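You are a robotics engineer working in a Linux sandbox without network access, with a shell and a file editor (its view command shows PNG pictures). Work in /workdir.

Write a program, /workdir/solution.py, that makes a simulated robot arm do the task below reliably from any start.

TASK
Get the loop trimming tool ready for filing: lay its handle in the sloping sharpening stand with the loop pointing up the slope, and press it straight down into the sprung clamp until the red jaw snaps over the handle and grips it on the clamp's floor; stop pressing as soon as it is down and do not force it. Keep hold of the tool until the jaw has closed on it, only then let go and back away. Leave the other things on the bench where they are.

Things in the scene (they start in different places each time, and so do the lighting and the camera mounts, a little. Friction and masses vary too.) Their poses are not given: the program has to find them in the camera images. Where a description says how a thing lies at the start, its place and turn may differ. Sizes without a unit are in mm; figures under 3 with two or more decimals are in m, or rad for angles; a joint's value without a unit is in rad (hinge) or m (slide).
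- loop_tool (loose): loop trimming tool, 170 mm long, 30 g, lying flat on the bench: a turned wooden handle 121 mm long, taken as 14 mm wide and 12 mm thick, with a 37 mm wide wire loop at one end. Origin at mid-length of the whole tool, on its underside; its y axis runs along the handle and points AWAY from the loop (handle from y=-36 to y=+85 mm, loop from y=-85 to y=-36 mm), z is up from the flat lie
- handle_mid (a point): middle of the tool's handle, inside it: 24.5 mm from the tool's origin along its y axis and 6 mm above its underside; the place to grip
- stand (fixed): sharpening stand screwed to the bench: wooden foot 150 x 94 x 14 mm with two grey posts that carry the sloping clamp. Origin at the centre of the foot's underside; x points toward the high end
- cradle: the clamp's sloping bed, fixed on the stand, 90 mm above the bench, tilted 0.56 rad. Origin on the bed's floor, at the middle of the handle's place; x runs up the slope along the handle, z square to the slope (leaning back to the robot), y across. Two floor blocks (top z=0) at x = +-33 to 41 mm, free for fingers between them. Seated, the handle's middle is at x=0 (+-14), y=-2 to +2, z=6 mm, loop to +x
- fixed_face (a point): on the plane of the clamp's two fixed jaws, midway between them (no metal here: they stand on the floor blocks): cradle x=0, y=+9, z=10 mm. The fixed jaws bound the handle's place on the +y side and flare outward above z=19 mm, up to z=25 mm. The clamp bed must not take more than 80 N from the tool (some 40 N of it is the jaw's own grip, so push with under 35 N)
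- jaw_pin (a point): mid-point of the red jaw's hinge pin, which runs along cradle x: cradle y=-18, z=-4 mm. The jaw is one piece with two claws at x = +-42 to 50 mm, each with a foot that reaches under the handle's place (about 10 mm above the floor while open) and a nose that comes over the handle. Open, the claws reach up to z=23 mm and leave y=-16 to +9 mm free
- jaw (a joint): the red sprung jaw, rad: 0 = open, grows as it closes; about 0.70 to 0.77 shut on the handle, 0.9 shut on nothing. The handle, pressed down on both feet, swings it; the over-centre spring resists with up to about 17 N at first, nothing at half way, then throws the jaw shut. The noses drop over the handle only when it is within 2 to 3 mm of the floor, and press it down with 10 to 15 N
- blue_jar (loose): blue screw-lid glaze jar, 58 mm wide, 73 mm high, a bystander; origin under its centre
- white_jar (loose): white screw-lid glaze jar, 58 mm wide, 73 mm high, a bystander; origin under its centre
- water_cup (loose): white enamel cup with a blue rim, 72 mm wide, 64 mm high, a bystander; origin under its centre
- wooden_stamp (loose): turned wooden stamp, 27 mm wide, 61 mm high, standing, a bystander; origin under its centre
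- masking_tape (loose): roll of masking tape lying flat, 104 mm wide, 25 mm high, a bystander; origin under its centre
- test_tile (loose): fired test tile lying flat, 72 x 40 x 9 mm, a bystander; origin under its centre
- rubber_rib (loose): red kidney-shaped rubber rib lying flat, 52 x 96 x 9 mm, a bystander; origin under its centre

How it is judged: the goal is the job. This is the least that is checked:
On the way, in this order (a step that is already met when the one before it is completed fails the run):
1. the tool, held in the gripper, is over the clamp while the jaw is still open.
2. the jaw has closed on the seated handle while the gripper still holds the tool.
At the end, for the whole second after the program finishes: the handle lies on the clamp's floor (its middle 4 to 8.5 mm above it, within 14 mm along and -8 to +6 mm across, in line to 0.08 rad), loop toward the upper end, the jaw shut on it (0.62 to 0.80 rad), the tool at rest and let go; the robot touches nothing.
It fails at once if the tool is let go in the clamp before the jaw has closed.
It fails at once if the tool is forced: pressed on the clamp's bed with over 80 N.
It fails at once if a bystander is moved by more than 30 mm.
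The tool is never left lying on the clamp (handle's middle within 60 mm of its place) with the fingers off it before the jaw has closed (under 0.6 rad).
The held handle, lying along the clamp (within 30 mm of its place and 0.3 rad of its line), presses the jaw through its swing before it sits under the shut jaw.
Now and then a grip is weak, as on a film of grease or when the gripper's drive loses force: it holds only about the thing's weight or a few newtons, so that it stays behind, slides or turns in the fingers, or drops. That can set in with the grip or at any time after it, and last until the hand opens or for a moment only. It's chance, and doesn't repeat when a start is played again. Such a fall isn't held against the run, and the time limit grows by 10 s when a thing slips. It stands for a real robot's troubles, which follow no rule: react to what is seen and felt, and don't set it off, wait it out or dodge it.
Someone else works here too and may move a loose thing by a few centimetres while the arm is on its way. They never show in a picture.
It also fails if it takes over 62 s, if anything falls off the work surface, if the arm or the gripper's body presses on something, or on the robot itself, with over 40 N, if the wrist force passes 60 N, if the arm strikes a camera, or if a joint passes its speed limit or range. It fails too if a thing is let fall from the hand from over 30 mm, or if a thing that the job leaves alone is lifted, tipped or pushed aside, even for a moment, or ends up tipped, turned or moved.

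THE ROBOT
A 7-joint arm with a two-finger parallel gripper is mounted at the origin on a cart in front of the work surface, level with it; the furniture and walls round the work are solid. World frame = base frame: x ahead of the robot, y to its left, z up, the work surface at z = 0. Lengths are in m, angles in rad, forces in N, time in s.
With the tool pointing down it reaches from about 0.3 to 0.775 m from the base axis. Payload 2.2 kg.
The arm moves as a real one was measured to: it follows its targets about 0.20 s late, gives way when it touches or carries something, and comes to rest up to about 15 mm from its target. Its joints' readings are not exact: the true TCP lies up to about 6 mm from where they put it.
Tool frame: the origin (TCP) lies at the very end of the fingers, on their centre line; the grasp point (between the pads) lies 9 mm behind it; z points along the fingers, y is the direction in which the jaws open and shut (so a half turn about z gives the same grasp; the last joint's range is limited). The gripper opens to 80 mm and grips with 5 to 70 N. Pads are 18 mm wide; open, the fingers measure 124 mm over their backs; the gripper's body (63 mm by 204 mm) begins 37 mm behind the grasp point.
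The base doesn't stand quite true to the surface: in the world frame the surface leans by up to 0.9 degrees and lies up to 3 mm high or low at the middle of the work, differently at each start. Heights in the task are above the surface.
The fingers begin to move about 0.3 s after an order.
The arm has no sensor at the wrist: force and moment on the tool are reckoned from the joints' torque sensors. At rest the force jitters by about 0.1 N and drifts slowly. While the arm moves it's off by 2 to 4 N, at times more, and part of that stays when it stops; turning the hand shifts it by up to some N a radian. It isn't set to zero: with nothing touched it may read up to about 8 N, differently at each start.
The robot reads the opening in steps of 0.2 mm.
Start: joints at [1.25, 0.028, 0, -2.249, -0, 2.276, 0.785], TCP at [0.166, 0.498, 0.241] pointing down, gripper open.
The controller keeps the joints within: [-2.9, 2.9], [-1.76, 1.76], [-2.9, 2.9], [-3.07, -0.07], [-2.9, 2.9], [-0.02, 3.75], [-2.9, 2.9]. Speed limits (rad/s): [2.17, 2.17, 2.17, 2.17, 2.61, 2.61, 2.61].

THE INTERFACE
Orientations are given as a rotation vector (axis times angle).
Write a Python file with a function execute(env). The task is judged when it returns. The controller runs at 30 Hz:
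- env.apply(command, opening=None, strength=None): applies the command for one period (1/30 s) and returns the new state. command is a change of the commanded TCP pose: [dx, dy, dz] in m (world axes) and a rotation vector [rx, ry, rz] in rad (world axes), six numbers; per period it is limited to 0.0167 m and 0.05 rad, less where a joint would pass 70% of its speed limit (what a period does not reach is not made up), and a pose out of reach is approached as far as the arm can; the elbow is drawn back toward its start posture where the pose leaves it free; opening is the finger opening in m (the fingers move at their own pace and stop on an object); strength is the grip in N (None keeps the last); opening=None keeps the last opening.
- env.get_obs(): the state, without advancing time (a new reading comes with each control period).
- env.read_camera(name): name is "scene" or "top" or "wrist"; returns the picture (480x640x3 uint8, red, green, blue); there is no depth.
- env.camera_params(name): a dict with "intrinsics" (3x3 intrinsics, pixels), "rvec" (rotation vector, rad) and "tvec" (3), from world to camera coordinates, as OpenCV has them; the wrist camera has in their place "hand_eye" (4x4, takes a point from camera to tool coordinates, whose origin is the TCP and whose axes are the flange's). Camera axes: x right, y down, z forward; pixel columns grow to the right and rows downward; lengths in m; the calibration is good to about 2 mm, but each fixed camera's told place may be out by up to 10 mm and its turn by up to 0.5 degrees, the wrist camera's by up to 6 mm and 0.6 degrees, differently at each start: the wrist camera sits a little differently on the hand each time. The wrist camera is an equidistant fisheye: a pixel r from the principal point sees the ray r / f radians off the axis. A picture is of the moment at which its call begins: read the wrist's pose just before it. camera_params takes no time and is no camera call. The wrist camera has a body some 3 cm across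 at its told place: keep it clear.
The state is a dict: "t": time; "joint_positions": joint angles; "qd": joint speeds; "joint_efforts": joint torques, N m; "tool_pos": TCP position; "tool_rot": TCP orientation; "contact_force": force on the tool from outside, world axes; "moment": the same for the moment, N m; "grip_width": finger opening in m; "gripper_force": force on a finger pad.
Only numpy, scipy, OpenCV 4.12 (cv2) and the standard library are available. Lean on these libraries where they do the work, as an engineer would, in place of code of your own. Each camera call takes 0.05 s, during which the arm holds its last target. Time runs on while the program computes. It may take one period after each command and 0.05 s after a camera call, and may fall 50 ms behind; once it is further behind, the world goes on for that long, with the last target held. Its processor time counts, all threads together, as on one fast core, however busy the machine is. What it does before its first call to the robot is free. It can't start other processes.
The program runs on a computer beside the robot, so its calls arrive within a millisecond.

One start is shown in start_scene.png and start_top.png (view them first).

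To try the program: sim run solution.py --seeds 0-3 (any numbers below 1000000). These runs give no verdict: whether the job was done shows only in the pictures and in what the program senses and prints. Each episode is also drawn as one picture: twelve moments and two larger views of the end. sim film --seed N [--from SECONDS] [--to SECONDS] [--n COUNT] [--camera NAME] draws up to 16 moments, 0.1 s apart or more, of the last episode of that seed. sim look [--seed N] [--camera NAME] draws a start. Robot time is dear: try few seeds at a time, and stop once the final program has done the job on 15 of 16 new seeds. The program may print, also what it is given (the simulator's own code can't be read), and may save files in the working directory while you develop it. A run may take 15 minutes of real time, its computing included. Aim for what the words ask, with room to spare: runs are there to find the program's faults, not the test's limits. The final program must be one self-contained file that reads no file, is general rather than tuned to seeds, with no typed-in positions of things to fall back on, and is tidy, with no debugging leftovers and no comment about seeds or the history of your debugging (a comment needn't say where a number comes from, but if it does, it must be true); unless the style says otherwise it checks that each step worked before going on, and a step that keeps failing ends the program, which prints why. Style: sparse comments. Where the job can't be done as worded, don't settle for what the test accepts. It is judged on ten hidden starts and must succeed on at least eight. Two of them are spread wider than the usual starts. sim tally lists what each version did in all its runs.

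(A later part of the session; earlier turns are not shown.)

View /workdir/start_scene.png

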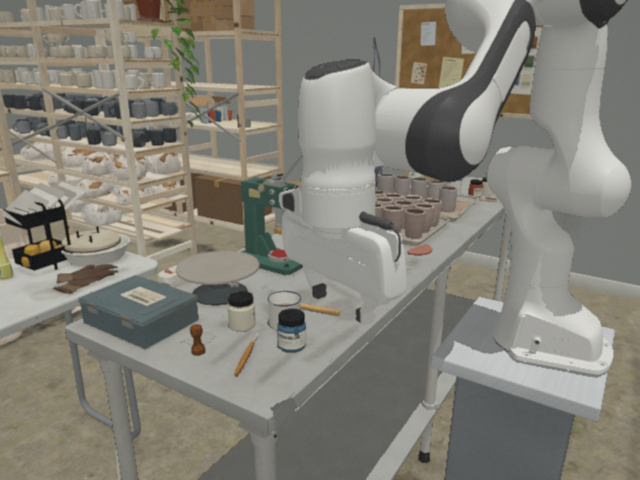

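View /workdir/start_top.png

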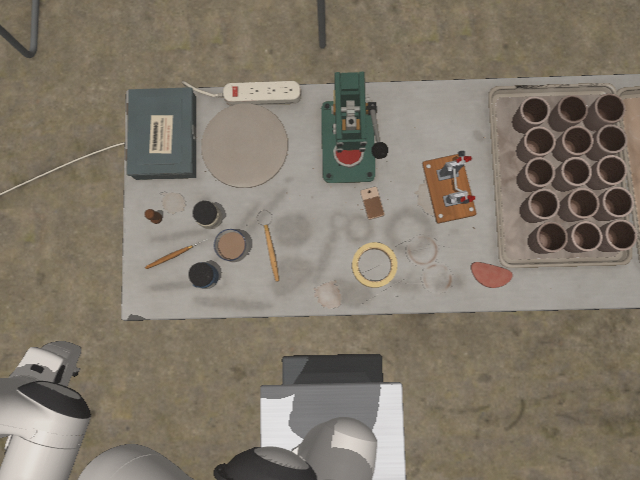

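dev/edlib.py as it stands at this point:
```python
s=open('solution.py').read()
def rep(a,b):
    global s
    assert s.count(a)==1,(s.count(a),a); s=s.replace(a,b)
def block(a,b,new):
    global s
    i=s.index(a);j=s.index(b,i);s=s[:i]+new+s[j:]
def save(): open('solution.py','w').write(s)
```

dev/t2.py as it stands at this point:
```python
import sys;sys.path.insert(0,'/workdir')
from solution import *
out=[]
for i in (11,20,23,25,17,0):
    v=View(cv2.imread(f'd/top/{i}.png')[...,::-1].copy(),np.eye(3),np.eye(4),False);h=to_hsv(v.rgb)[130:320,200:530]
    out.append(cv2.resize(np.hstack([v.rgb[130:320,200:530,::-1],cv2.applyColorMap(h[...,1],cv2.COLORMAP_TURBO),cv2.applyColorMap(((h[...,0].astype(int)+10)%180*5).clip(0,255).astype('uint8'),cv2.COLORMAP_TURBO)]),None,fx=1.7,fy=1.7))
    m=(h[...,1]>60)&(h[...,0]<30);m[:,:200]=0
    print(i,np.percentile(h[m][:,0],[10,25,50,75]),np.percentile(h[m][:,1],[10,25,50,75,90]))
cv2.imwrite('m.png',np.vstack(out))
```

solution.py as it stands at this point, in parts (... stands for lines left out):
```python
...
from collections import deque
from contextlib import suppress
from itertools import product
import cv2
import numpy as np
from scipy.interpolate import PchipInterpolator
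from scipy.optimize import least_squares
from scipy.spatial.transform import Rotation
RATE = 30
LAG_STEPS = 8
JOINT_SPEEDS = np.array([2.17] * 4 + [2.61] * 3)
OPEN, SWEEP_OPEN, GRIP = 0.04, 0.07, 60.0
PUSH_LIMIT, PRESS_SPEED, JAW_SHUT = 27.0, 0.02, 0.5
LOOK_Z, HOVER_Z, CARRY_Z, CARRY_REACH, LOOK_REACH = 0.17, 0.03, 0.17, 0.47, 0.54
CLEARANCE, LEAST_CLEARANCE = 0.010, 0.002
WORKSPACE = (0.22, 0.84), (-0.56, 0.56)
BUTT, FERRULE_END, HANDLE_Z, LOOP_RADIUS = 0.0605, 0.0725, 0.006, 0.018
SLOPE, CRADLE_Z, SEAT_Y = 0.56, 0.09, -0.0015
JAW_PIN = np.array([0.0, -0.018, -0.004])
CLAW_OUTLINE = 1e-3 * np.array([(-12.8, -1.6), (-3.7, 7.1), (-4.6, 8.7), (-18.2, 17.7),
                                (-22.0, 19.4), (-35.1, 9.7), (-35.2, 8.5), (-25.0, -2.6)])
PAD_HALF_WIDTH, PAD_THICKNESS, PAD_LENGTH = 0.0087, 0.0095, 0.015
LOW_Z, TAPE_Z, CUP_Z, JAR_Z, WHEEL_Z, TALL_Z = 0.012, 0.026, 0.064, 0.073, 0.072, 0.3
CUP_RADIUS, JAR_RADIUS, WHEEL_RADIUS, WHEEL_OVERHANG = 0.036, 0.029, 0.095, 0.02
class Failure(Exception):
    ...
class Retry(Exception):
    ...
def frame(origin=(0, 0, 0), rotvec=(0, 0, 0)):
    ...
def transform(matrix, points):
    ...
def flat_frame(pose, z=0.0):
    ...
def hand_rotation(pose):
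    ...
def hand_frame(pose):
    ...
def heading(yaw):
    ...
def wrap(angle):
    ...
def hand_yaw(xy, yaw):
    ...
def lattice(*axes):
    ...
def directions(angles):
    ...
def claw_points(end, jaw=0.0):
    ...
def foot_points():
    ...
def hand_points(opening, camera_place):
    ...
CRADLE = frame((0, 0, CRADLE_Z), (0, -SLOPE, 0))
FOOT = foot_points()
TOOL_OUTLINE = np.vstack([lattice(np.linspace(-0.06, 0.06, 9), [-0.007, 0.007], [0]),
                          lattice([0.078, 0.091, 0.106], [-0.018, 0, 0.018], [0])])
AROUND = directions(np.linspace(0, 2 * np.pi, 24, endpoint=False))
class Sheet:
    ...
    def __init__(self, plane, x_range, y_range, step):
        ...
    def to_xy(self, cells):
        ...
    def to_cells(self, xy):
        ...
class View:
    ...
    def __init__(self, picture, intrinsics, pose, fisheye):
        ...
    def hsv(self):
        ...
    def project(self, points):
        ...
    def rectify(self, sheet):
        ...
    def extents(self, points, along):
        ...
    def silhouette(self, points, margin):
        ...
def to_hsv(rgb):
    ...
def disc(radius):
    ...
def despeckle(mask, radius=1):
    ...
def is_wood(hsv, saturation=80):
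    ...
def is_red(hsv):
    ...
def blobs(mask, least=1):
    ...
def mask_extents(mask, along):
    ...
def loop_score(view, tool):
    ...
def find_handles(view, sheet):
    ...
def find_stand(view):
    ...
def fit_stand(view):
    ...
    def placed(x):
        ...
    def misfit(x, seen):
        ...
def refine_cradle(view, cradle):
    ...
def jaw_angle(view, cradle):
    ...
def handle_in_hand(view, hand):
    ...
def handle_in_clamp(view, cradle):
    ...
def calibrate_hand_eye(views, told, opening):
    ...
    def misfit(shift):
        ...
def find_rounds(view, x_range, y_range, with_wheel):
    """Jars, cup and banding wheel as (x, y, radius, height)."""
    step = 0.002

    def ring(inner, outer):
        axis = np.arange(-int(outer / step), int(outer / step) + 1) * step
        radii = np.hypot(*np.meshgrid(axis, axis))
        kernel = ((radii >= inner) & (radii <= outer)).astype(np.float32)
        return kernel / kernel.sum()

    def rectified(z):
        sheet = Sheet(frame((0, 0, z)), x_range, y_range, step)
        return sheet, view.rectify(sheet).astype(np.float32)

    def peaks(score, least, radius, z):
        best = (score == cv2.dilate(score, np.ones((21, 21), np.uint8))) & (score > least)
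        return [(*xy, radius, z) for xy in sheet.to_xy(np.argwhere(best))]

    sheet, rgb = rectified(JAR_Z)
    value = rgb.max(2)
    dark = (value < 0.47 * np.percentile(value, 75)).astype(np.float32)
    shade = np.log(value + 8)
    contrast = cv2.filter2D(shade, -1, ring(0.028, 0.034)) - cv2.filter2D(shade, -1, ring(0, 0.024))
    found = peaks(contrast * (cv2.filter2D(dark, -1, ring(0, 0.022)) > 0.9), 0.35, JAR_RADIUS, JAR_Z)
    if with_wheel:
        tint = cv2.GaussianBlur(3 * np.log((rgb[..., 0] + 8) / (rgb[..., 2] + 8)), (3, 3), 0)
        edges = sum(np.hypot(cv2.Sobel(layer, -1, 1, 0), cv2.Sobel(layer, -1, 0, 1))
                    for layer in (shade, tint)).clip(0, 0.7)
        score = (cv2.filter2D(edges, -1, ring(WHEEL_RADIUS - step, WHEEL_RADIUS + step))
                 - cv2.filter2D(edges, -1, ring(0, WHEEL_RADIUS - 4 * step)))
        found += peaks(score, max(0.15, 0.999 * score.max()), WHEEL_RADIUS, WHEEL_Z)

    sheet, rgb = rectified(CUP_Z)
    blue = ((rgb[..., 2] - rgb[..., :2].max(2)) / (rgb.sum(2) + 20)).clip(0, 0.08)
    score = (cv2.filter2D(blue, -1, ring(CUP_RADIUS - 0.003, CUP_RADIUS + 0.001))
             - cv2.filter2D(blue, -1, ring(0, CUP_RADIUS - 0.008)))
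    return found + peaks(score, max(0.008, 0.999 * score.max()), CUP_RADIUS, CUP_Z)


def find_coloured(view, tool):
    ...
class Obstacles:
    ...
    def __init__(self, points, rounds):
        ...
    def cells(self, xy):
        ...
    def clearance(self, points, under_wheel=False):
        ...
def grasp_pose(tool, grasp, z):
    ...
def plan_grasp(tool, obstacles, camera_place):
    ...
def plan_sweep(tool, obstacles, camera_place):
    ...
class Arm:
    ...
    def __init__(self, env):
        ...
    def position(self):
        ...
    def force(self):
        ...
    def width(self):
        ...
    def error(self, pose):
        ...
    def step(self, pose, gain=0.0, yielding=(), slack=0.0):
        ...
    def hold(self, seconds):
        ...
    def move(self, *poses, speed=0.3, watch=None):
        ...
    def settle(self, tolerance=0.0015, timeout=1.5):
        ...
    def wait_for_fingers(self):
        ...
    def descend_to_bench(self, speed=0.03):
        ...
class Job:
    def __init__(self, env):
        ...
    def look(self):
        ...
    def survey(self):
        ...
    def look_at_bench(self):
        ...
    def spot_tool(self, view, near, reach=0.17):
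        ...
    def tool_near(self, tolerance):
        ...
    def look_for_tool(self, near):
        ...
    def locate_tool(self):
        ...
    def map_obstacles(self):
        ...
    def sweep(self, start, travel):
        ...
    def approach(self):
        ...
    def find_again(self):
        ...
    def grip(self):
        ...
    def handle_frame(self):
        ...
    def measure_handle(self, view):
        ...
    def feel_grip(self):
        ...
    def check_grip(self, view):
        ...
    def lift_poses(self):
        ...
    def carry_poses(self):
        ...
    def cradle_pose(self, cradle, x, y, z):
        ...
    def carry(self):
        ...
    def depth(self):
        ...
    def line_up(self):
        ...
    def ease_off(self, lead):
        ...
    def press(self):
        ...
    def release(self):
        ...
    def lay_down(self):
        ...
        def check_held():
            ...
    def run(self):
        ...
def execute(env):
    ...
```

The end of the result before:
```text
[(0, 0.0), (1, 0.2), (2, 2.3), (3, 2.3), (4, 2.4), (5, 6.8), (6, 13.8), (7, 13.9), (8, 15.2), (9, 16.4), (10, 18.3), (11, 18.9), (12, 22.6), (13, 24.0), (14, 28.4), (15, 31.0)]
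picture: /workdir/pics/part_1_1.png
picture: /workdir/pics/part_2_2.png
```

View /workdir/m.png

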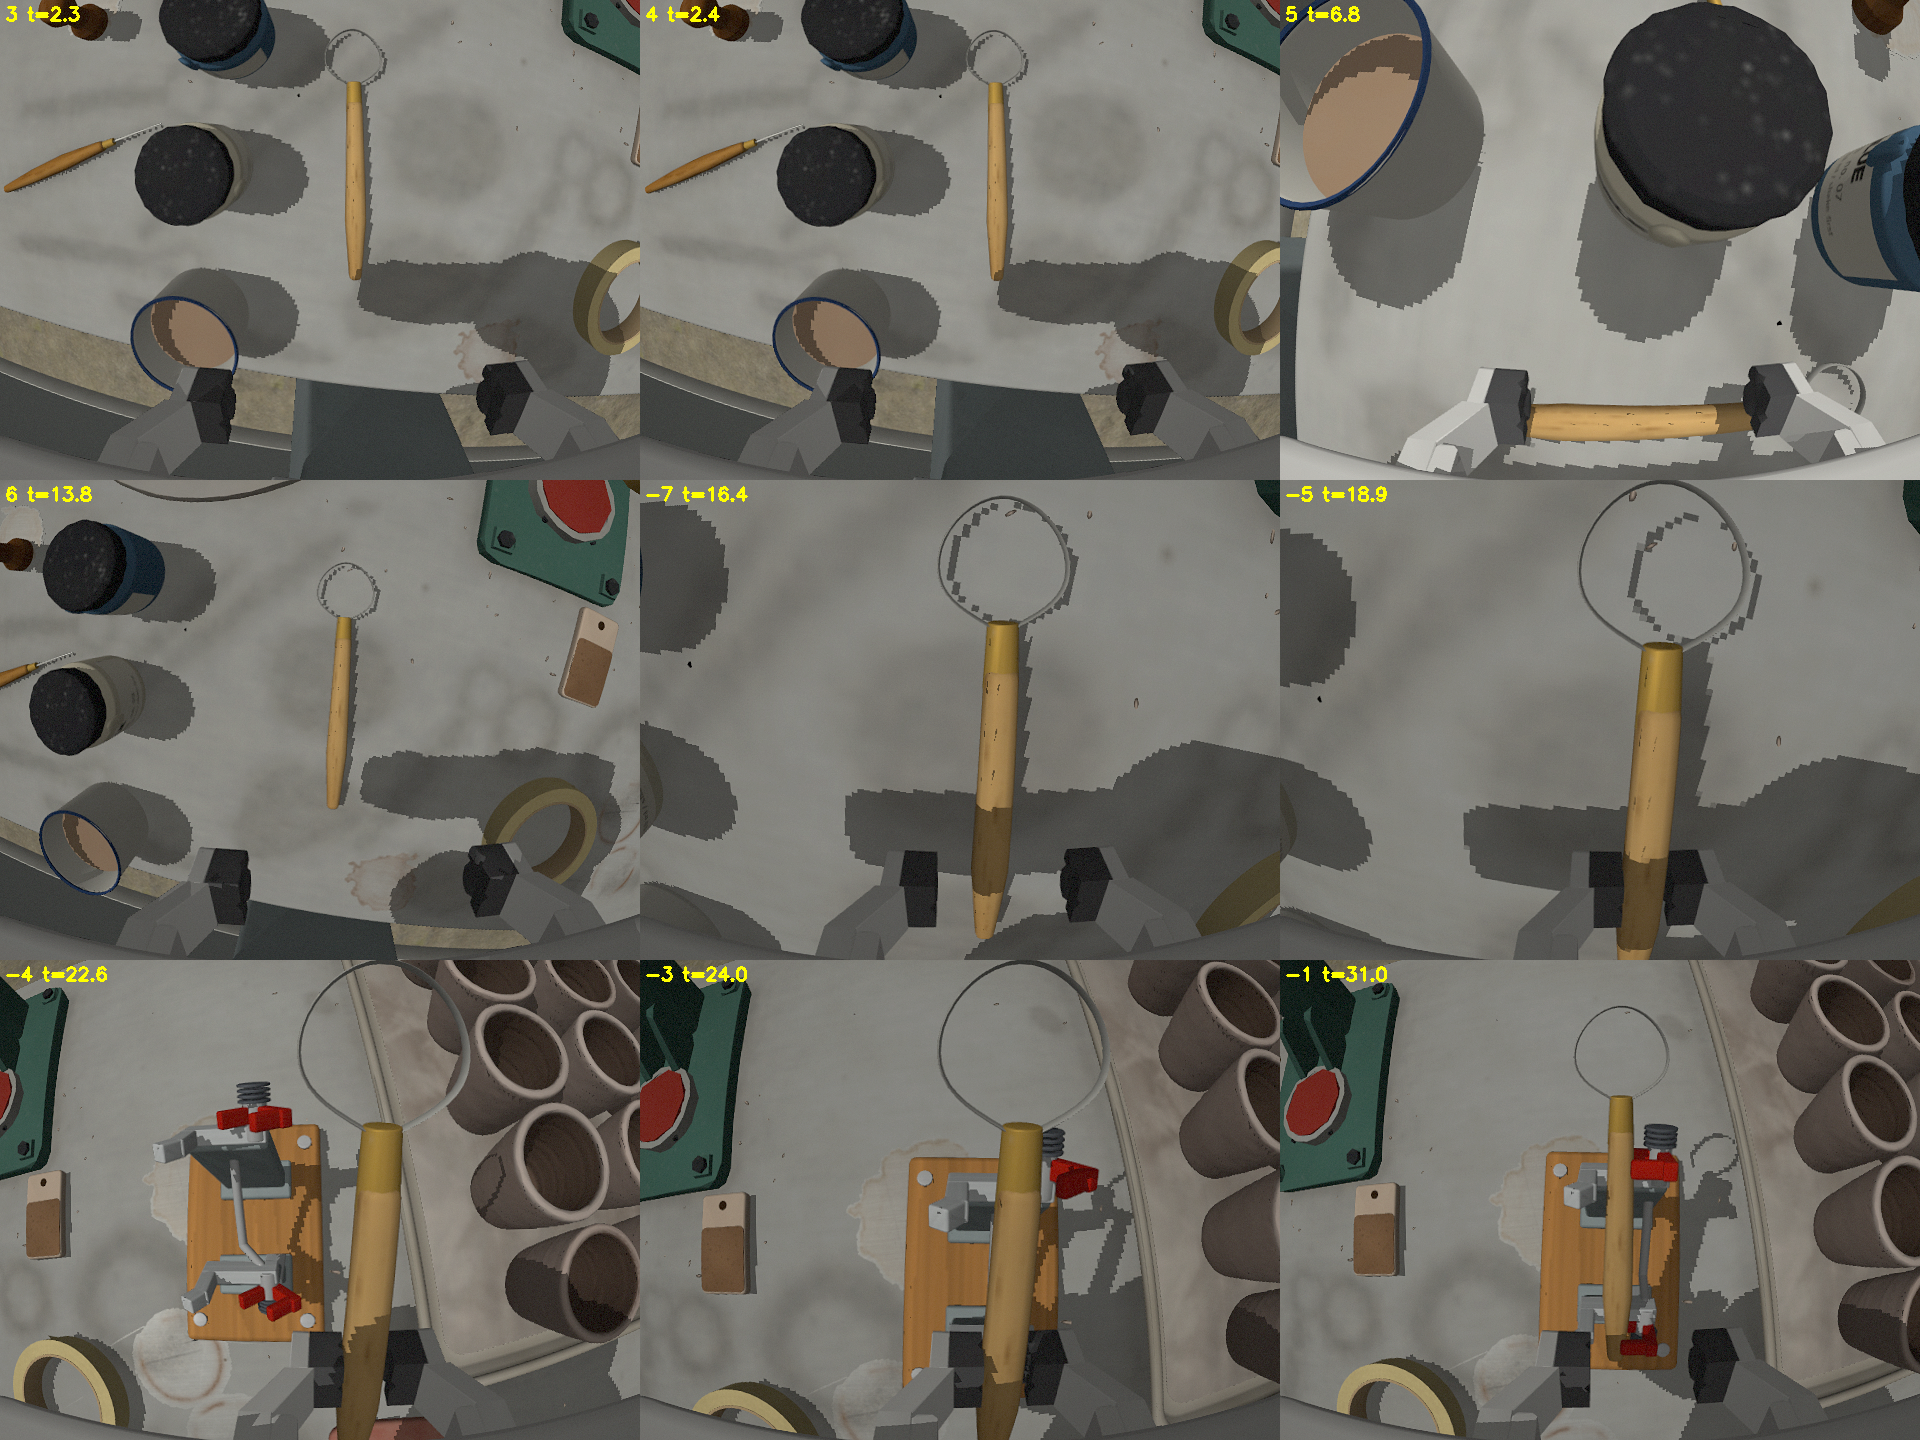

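```bash
cd /workdir; for s in $(seq 32 119); do f=$(sim look --seed $s --camera top | cut -d' ' -f2); mv $f d/top/$s.png; done
cat > dev/t3.py <<'E'
import sys;sys.path.insert(0,'/workdir')
from solution import *
import pickle,time,glob
np.set_printoptions(precision=3,suppress=True,linewidth=190,legacy='1.25')
d=pickle.load(open('d/p1.pkl','rb'));p=d['p']['top'];out=[];CP=d["p"]["wrist"]["hand_eye"][:3,3];n=0;T=[];S=[]
for i in range(120):
    v=View(cv2.imread(f'd/top/{i}.png')[...,::-1].copy(),p['intrinsics'],np.linalg.inv(frame(p['tvec'],p['rvec'])),False)
    st=find_stand(v);H=find_handles(v,Sheet(frame((0,0,.006)),*WORKSPACE,.002));R=find_rounds(v,*WORKSPACE,True);tool=H[0][1]
    if st is None: print(i,'NO STAND');continue
    kinds=[sum(r[2]==k and r[1]>-.1 and r[0]>.3 and (r[0]<.62 or k==.095) for r in R) for k in (.029,.036,.095)]
    pts=find_coloured(v,tool);ob=Obstacles(pts,R+[(*st[:2],.08,.3)]);g=plan_grasp(tool,ob,CP);t0=time.time();sw=plan_sweep(tool,ob,CP) if g[0]<CLEARANCE else None
    n+=sw is not None;T.append(tool);S.append(st)
    hard=g[0]<CLEARANCE and (sw is None or sw[0]<.008)
    if hard or H[0][0]<.1 or kinds!=[2,1,1] or abs(tool[2])>.6:
        print(i,'HARD' if hard else '',tool,np.array([h[0] for h in H]),kinds,round(g[0],4),g[1],sw,round(time.time()-t0,2))
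        J=v.rectify(Sheet(frame((0,0,.006)),(.3,.72),(-.12,.42),.0013))[...,::-1].copy();sh=Sheet(frame(),(.3,.72),(-.12,.42),.0013)
        for r in R: cv2.circle(J,tuple(int(a) for a in sh.to_cells(np.array(r[:2]))[::-1]),int(r[2]/.0013),(0,255,0),1)
        J=J[::-1,::-1].copy();cv2.putText(J,str(i)+('H' if hard else ''),(5,25),0,.8,(0,255,255),2);out.append(J)
print('sweeps',n,np.min(T,0),np.max(T,0),np.min(S,0),np.max(S,0))
while len(out)%4:out.append(out[0]*0)
cv2.imwrite('m.png',np.vstack([np.hstack(out[k:k+4]) for k in range(0,len(out),4)]))
E
python3 dev/t3.py
cat > dev/t4.py <<'E'
import sys;sys.path.insert(0,'/workdir')
from solution import *
import pickle,glob
out=[]
for f in glob.glob('d/r*.pkl'):
    d=pickle.load(open(f,'rb'));I=d['shots'][-3][2];v=View(I,np.eye(3),np.eye(4),True);h=v.hsv();m=is_wood(h)
    print(f,np.bincount(h[m][:,0],minlength=27)[8:])
E
python3 dev/t4.py
```

View /workdir/m.png

```text
4  [ 0.434  0.063 -0.426] [0.224 0.02  0.012 0.011] [4, 1, 1] 0.0315 (0, 0) None 0.0
5  [0.471 0.126 0.44 ] [0.208 0.042 0.024 0.015] [2, 0, 1] 0.0116 (0.008, 0) None 0.0
8  [ 0.432  0.083 -0.09 ] [ 0.216  0.018  0.016 -0.013] [2, 0, 1] 0.0215 (0, 0) None 0.0
9 HARD [ 0.539  0.143 -0.142] [0.186 0.027 0.016 0.006] [2, 1, 1] 0.0 (0, 0) (0.0, array([0.543, 0.168, 0.004, 1.428, 0.15 ]), array([-0.014, -0.098])) 0.03
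22  [ 0.486  0.014 -0.181] [ 0.216  0.002  0.    -0.021] [4, 1, 1] 0.0157 (-0.008, 0) None 0.0
23  [0.505 0.144 0.304] [ 0.064  0.043  0.029 -0.041] [2, 1, 1] 0.0 (0, 0) (0.021402715758440726, array([0.498, 0.168, 0.004, 1.875, 0.15 ]), array([ 0.018, -0.056])) 0.05
27 HARD [ 0.547  0.205 -0.133] [0.047 0.014 0.013 0.002] [2, 1, 1] 0.0 (0, 0) (0.0020000000949949026, array([0.521, 0.234, 0.004, 1.437, 0.15 ]), array([-0.005, -0.039])) 0.01
31 HARD [0.521 0.206 0.046] [0.262 0.023 0.013 0.009] [2, 1, 1] 0.0 (0, 0) (0.0, array([0.52 , 0.231, 0.004, 1.617, 0.15 ]), array([ 0.005, -0.099])) 0.03
32 HARD [0.465 0.206 0.181] [ 0.224  0.009  0.002 -0.002] [2, 1, 1] 0.0 (0, 0) None 0.0
33  [0.505 0.076 0.086] [0.195 0.06  0.02  0.012] [3, 1, 1] 0.0253 (0, 0.15) None 0.0
34  [0.46  0.132 0.24 ] [0.194 0.019 0.015 0.005] [2, 0, 1] 0.0184 (0.008, 0) None 0.0
36  [0.431 0.065 0.15 ] [0.198 0.033 0.022 0.021] [2, 0, 1] 0.02 (0, 0) None 0.0
39 HARD [ 0.511  0.174 -0.28 ] [0.214 0.016 0.015 0.006] [2, 1, 1] 0.0 (0, 0) (0.0, array([0.518, 0.198, 0.004, 1.291, 0.15 ]), array([-0.027, -0.095])) 0.03
41 HARD [0.491 0.189 0.452] [0.251 0.034 0.017 0.013] [2, 1, 1] 0.0 (0, 0) (0.004000000189989805, array([0.455, 0.194, 0.006, 2.023, 0.4  ]), array([ 0.041, -0.085])) 0.04
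43  [ 0.483  0.117 -0.165] [0.242 0.032 0.024 0.013] [2, 0, 1] 0.0144 (-0.008, 0.15) None 0.0
51 HARD [0.485 0.226 0.357] [0.246 0.022 0.013 0.003] [2, 1, 1] 0.0 (0, 0) None 0.0
52 HARD [ 0.465  0.182 -0.39 ] [ 0.043  0.027  0.02  -0.046] [2, 1, 1] 0.0 (0, 0) (0.0, array([ 0.456,  0.159,  0.004,  1.181, -0.15 ]), array([0.015, 0.036])) 0.01
59  [0.454 0.099 0.557] [ 0.217  0.038  0.016 -0.008] [3, 1, 1] 0.0256 (0, 0) None 0.0
60 HARD [0.553 0.099 0.396] [ 0.182  0.069  0.018 -0.016] [2, 1, 1] 0.0051 (0.008, 0) (0.005600000265985727, array([ 0.535,  0.064,  0.004, -1.175,  0.15 ]), array([-0.015,  0.036])) 0.04
62  [0.494 0.143 0.458] [ 0.242  0.027  0.016 -0.001] [3, 1, 1] 0.0 (0, 0) (0.02799999713897705, array([0.456, 0.152, 0.004, 2.029, 0.15 ]), array([ 0.026, -0.053])) 0.04
64  [ 0.419 -0.019  0.142] [ 0.216  0.007 -0.004 -0.011] [4, 1, 1] 0.0088 (0.008, 0) (0.014787600375711918, array([ 0.422, -0.039,  0.004,  1.712, -0.15 ]), array([-0.013,  0.093])) 0.03
76  [0.452 0.122 0.624] [ 0.12   0.012 -0.001 -0.003] [2, 1, 1] 0.0056 (0.008, 0) (0.012000000104308128, array([0.416, 0.121, 0.006, 2.195, 0.4  ]), array([ 0.02 , -0.028])) 0.03
99  [ 0.527  0.153 -0.029] [0.212 0.072 0.025 0.012] [2, 0, 1] 0.0 (0, 0) (0.00800000037997961, array([0.498, 0.174, 0.006, 1.541, 0.4  ]), array([-0.002, -0.074])) 0.04
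106  [0.444 0.127 0.037] [ 0.068  0.029  0.022 -0.004] [2, 1, 1] 0.0188 (-0.008, 0.15) None 0.0
118  [0.425 0.164 0.615] [0.209 0.06  0.02  0.011] [2, 1, 1] 0.022 (0, 0.15) None 0.0
sweeps 48 [ 0.406 -0.019 -0.537] [0.553 0.226 0.624] [ 0.451 -0.318 -0.298] [ 0.638 -0.151  0.294]
d/r51180.pkl [  15   29   48  191 1044 5446 7393  466 1414 7950 1234 1702 1631  284
   70   15    1    0    0]
d/r23872.pkl [ 334  322  426  592 1109 2638 7064 7833 1959 8018 1105 1169 2015   10
    0    0    0    0    0]
d/r86308.pkl [ 133  161  242  655 1909 9551 5915  961 1583 8089 1705 1242 1858   13
    0    0    0    0    0]
d/r88294.pkl [   57   118   131   154   719  3609 10197  3319  1239  9108  2629  1084
  2406    37     0     0     0     0     0]
```

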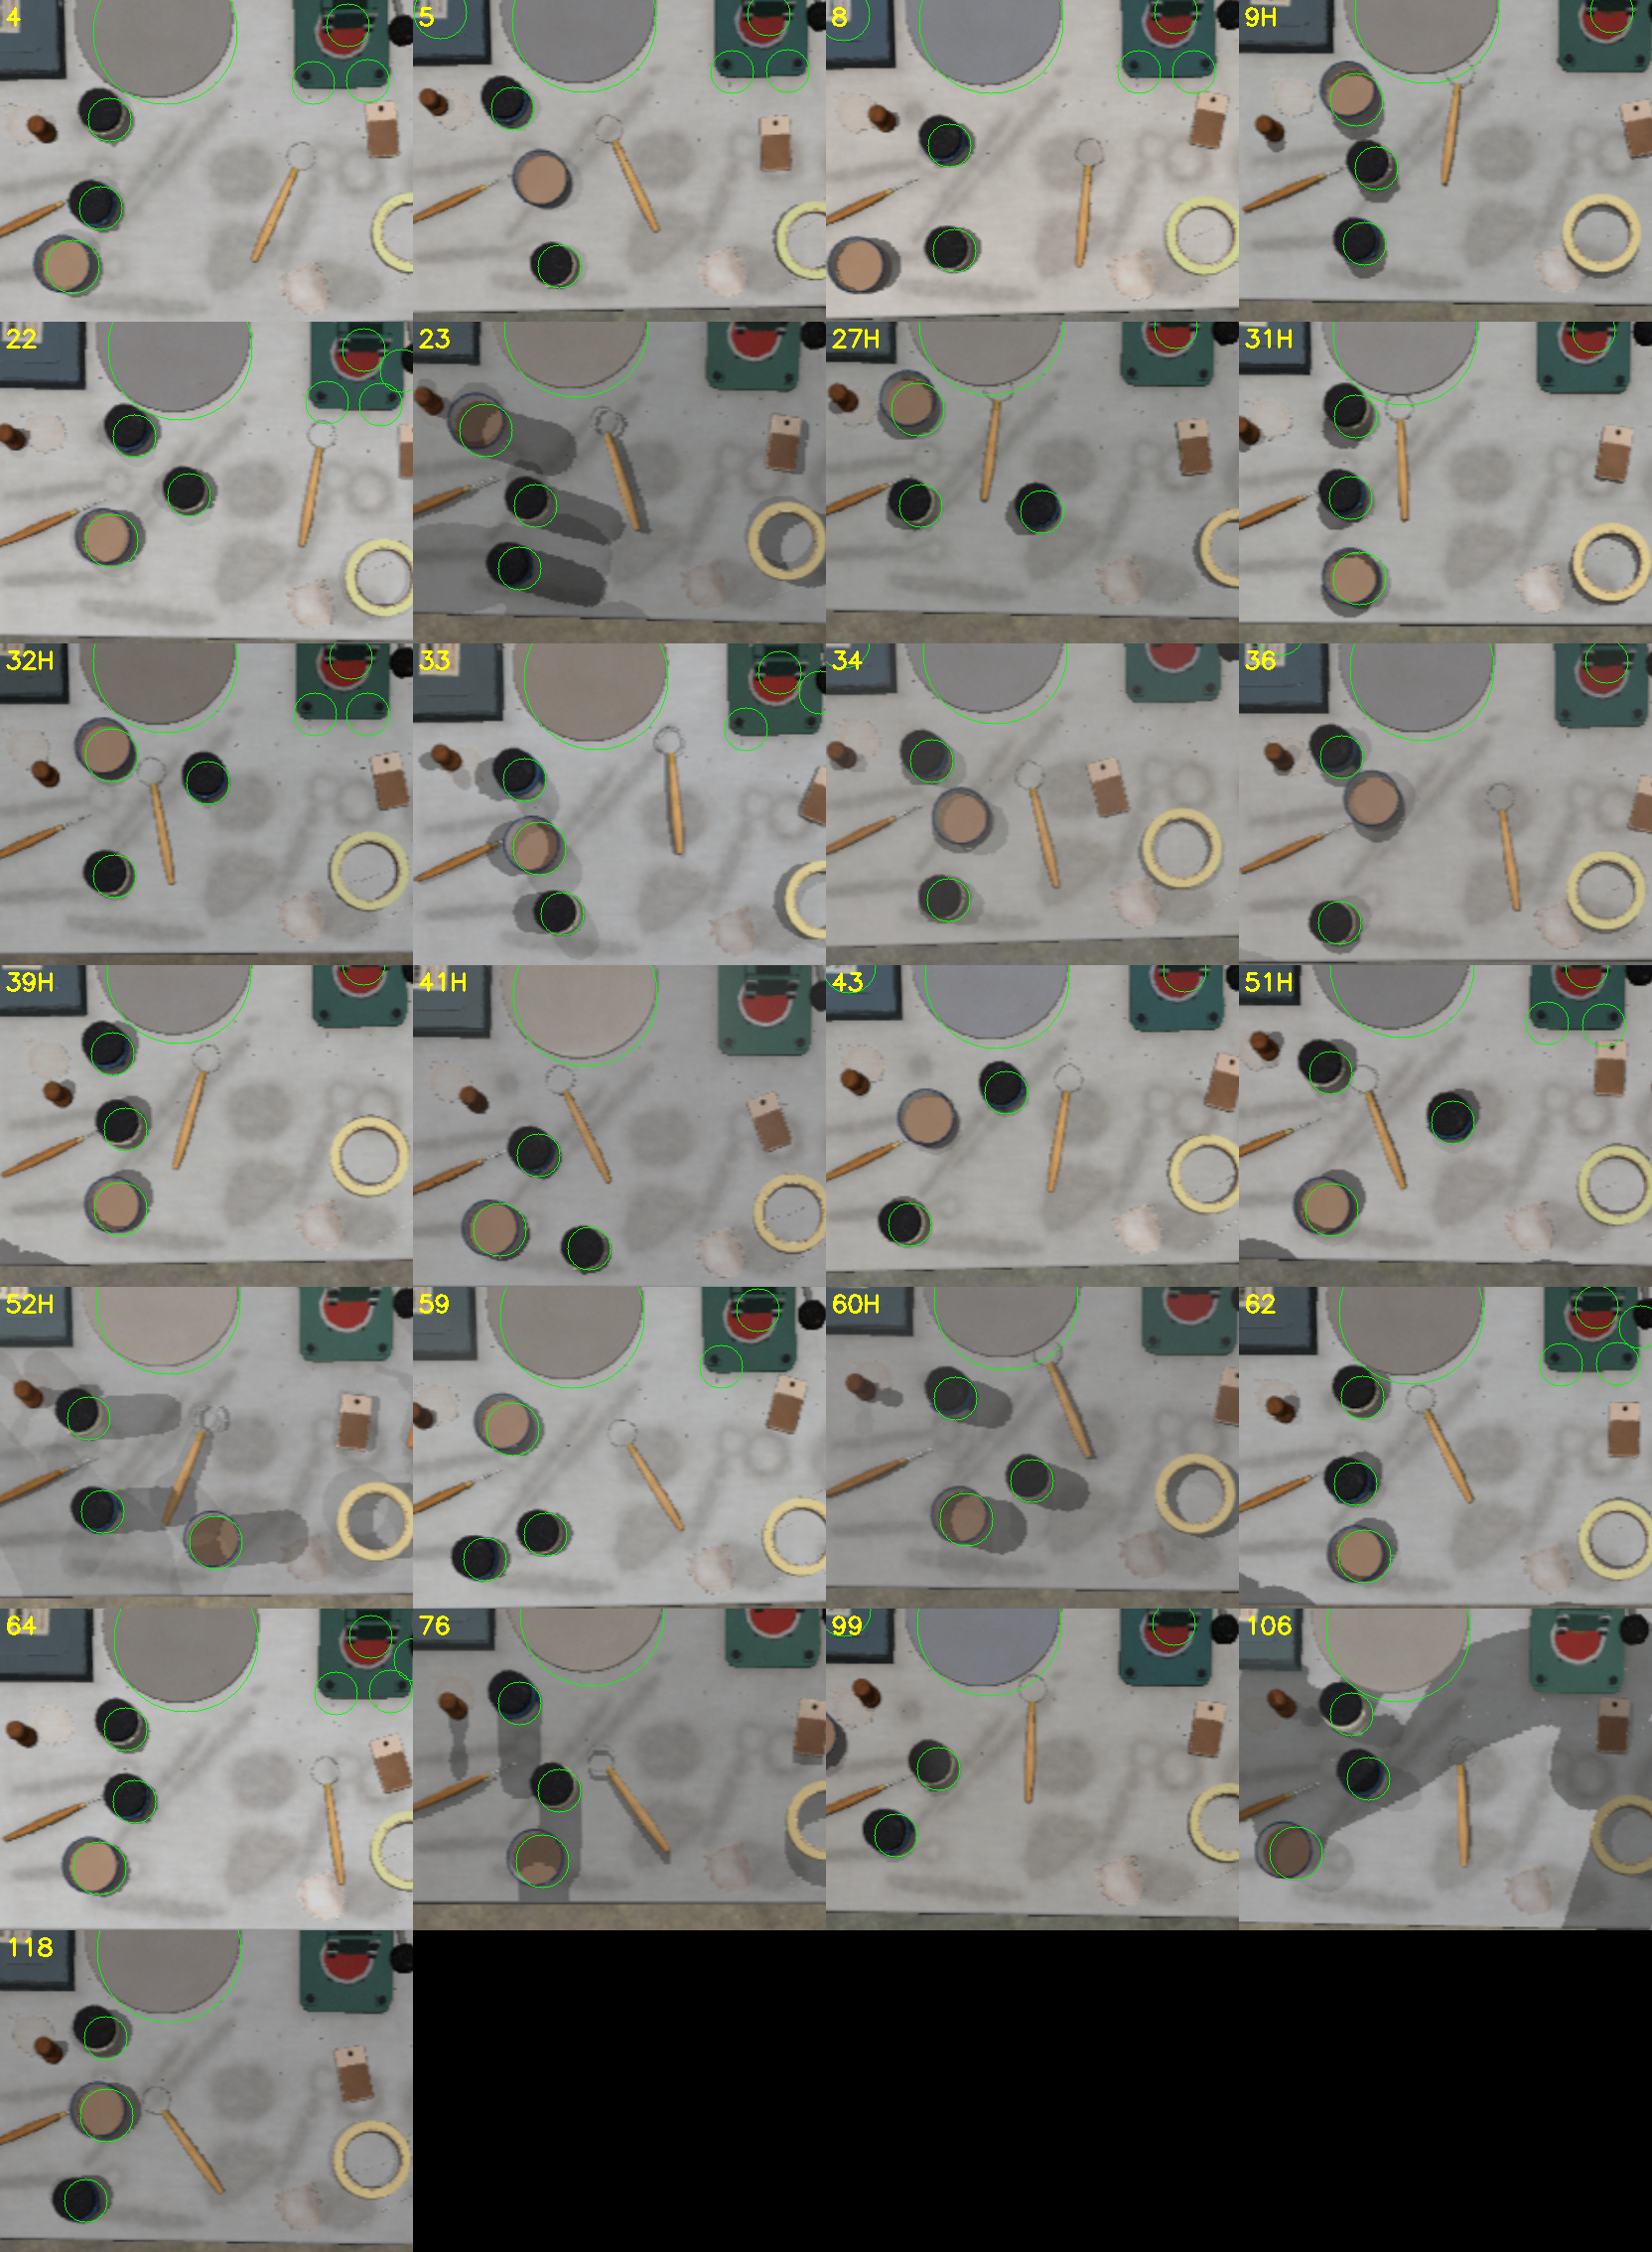

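```bash
cd /workdir; cat > dev/ed5.py <<'E'
from edlib import *
rep("""    return found + peaks(score, max(0.008, 0.999 * score.max()), CUP_RADIUS, CUP_Z)""",
"""    slip = cv2.filter2D(is_wood(to_hsv(rgb.astype(np.uint8)), 35).astype(np.float32), -1, ring(0, 0.028))
    return found + peaks(score * (slip > 0.35), 0.006, CUP_RADIUS, CUP_Z)""")
rep("    slip = cv2","    water = cv2");rep("(slip > 0.35)","(water > 0.35)")
save()
E
PYTHONPATH=dev python3 dev/ed5.py
cat > dev/t5.py <<'E'
import sys;sys.path.insert(0,'/workdir')
from solution import *
import pickle
np.set_printoptions(precision=3,suppress=True,linewidth=190,legacy='1.25')
d=pickle.load(open('d/p1.pkl','rb'));p=d['p']['top'];CP=d["p"]["wrist"]["hand_eye"][:3,3]
def skew(tool,ob,shifts,leans,rolls=(0,)):
    best=(-1,)
    for s,l,psi,r in product(shifts,leans,(0,-.15,.15,-.3,.3,-.45,.45,-.6,.6,-.75,.75),rolls):
        xy=tool[:2]+s*heading(tool[2]);H=hand_frame(np.r_[xy,0.009*abs(l),tool[2]+psi,l])@frame(rotvec=(r,0,0));P=transform(H,hand_points(.04+.02*abs(psi),CP))
        if P[:,2].min()<-.012 or P[32:,2].min()<.008: continue
        c=ob.clearance(P)
        if psi and c>best[0]:c=min(c,ob.clearance(np.vstack([transform(flat_frame(np.r_[xy,tool[2]+psi*k]),TOOL_OUTLINE-(s,0,0)) for k in (.5,1)]),True)-.002)
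        if min(c,.015)>best[0]+1e-4:best=(round(min(c,.015),4),s,l,psi,r)
    return best
n=0
for i in range(120):
    v=View(cv2.imread(f'd/top/{i}.png')[...,::-1].copy(),p['intrinsics'],np.linalg.inv(frame(p['tvec'],p['rvec'])),False)
    st=find_stand(v);tool=find_handles(v,Sheet(frame((0,0,.006)),*WORKSPACE,.002))[0][1];R=find_rounds(v,*WORKSPACE,True)
    cups=[np.round(r[:2],2).tolist() for r in R if r[2]==.036 and r[0]<.63 and r[1]>-.2]
    if len(cups)!=1:print(i,'cups',cups)
    ob=Obstacles(find_coloured(v,tool),R+[(*st[:2],.08,.3)]);g=plan_grasp(tool,ob,CP)
    if g[0]<.01:
        sw=plan_sweep(tool,ob,CP);a=skew(tool,ob,(0,-.008,.008),(0,.15));n+=a[0]<.01
        if sw is None or sw[0]<.01: print(i,'sweep',sw and round(sw[0],4),'skew',a,'drag',skew(tool,ob,(0,-.02,.02,-.045,.045),(0,.3,-.3,.6,-.6)),'roll',skew(tool,ob,(0,-.02,.02,-.045,.045),(0,.3,-.3,.6),(0,.25,-.25)))
print('left for sweeps',n)
E
python3 dev/t5.py
```

```text
1 cups [[0.27, 0.09], [0.27, 0.07], [0.28, -0.05], [0.28, 0.01], [0.58, 0.26]]
2 cups [[0.22, -0.12], [0.26, 0.02], [0.26, 0.08], [0.27, -0.06], [0.37, 0.24]]
3 cups [[0.27, 0.03], [0.27, 0.08], [0.27, -0.07], [0.56, 0.26]]
4 cups [[0.37, 0.32], [0.39, 0.29]]
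7 cups [[0.27, 0.09], [0.27, 0.06], [0.27, -0.02], [0.27, 0.01], [0.48, 0.28]]
9 cups [[0.25, -0.04], [0.25, -0.01], [0.59, 0.27]]
9 sweep 0.0 skew (0.0, 0, 0, 0, 0) drag (0.01, -0.045, -0.3, -0.6, 0) roll (0.015, -0.045, -0.3, -0.6, 0.25)
12 cups [[0.25, -0.05], [0.44, 0.28]]
13 cups [[0.22, -0.13], [0.39, 0.26]]
23 cups [[0.26, 0.01], [0.26, -0.03], [0.26, 0.04], [0.26, 0.08], [0.26, 0.12], [0.58, 0.32]]
24 cups [[0.22, -0.13], [0.27, -0.06], [0.43, 0.28]]
27 sweep 0.002 skew (0.0, 0, 0, 0, 0) drag (0.002, 0.045, 0.6, 0.75, 0) roll (0.0108, 0.02, 0.3, 0, 0.25)
31 sweep 0.0 skew (0.0, 0, 0, 0, 0) drag (0.0, 0, 0, 0, 0) roll (0.0, 0, 0, 0, 0)
32 cups [[0.25, 0.0], [0.25, 0.03], [0.57, 0.27]]
32 sweep None skew (0.004, 0.008, 0, -0.3, 0) drag (0.0036, 0.045, 0.6, -0.3, 0) roll (0.0036, 0.045, 0.6, -0.3, 0)
37 cups [[0.25, 0.01], [0.25, 0.1], [0.56, 0.22]]
39 sweep 0.0 skew (0.0072, 0, 0, -0.6, 0) drag (0.0128, -0.045, -0.6, -0.75, 0) roll (0.015, -0.02, -0.3, -0.75, 0.25)
41 sweep 0.004 skew (0.0, 0, 0, 0, 0) drag (0.006, -0.02, 0.6, 0, 0) roll (0.0084, -0.045, 0, 0.15, 0.25)
47 cups [[0.26, -0.02], [0.26, -0.09], [0.46, 0.24]]
51 sweep None skew (0.0132, -0.008, 0.15, -0.75, 0) drag (0.0148, 0, 0.3, -0.75, 0) roll (0.0148, 0, 0.3, -0.75, 0)
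52 sweep 0.0 skew (0.008, 0.008, 0, 0.15, 0) drag (0.015, 0, -0.6, 0, 0) roll (0.015, 0.02, -0.3, 0, 0.25)
53 cups [[0.25, -0.08], [0.25, 0.01], [0.25, 0.06], [0.32, 0.26], [0.6, 0.25]]
60 sweep 0.0056 skew (0.015, 0, 0.15, -0.45, 0) drag (0.015, -0.045, -0.3, -0.6, 0) roll (0.015, 0.02, 0.3, -0.3, 0.25)
61 sweep 0.0084 skew (0.0028, -0.008, 0, -0.75, 0) drag (0.015, -0.045, 0.6, 0.15, 0) roll (0.015, -0.045, 0.3, 0.3, 0.25)
65 cups [[0.25, -0.04], [0.25, 0.04], [0.25, 0.08], [0.58, 0.13]]
76 cups [[0.22, -0.12], [0.22, 0.14], [0.27, -0.03], [0.27, 0.06], [0.27, -0.06], [0.27, 0.02], [0.39, 0.25]]
82 cups [[0.26, -0.04], [0.26, 0.01], [0.26, 0.05], [0.58, 0.28]]
91 cups [[0.32, 0.26], [0.5, 0.29]]
95 cups [[0.26, -0.05], [0.26, -0.0], [0.26, 0.03], [0.26, 0.1], [0.52, 0.26]]
99 sweep 0.008 skew (0.015, -0.008, 0.15, 0.75, 0) drag (0.015, 0, 0.3, 0.75, 0) roll (0.015, 0, 0.3, 0.6, 0.25)
104 cups [[0.25, -0.07], [0.25, 0.0], [0.25, 0.07], [0.38, 0.26]]
108 cups [[0.25, -0.04], [0.25, 0.01], [0.6, 0.26]]
118 cups [[0.31, 0.29], [0.48, 0.28]]
left for sweeps 16
```

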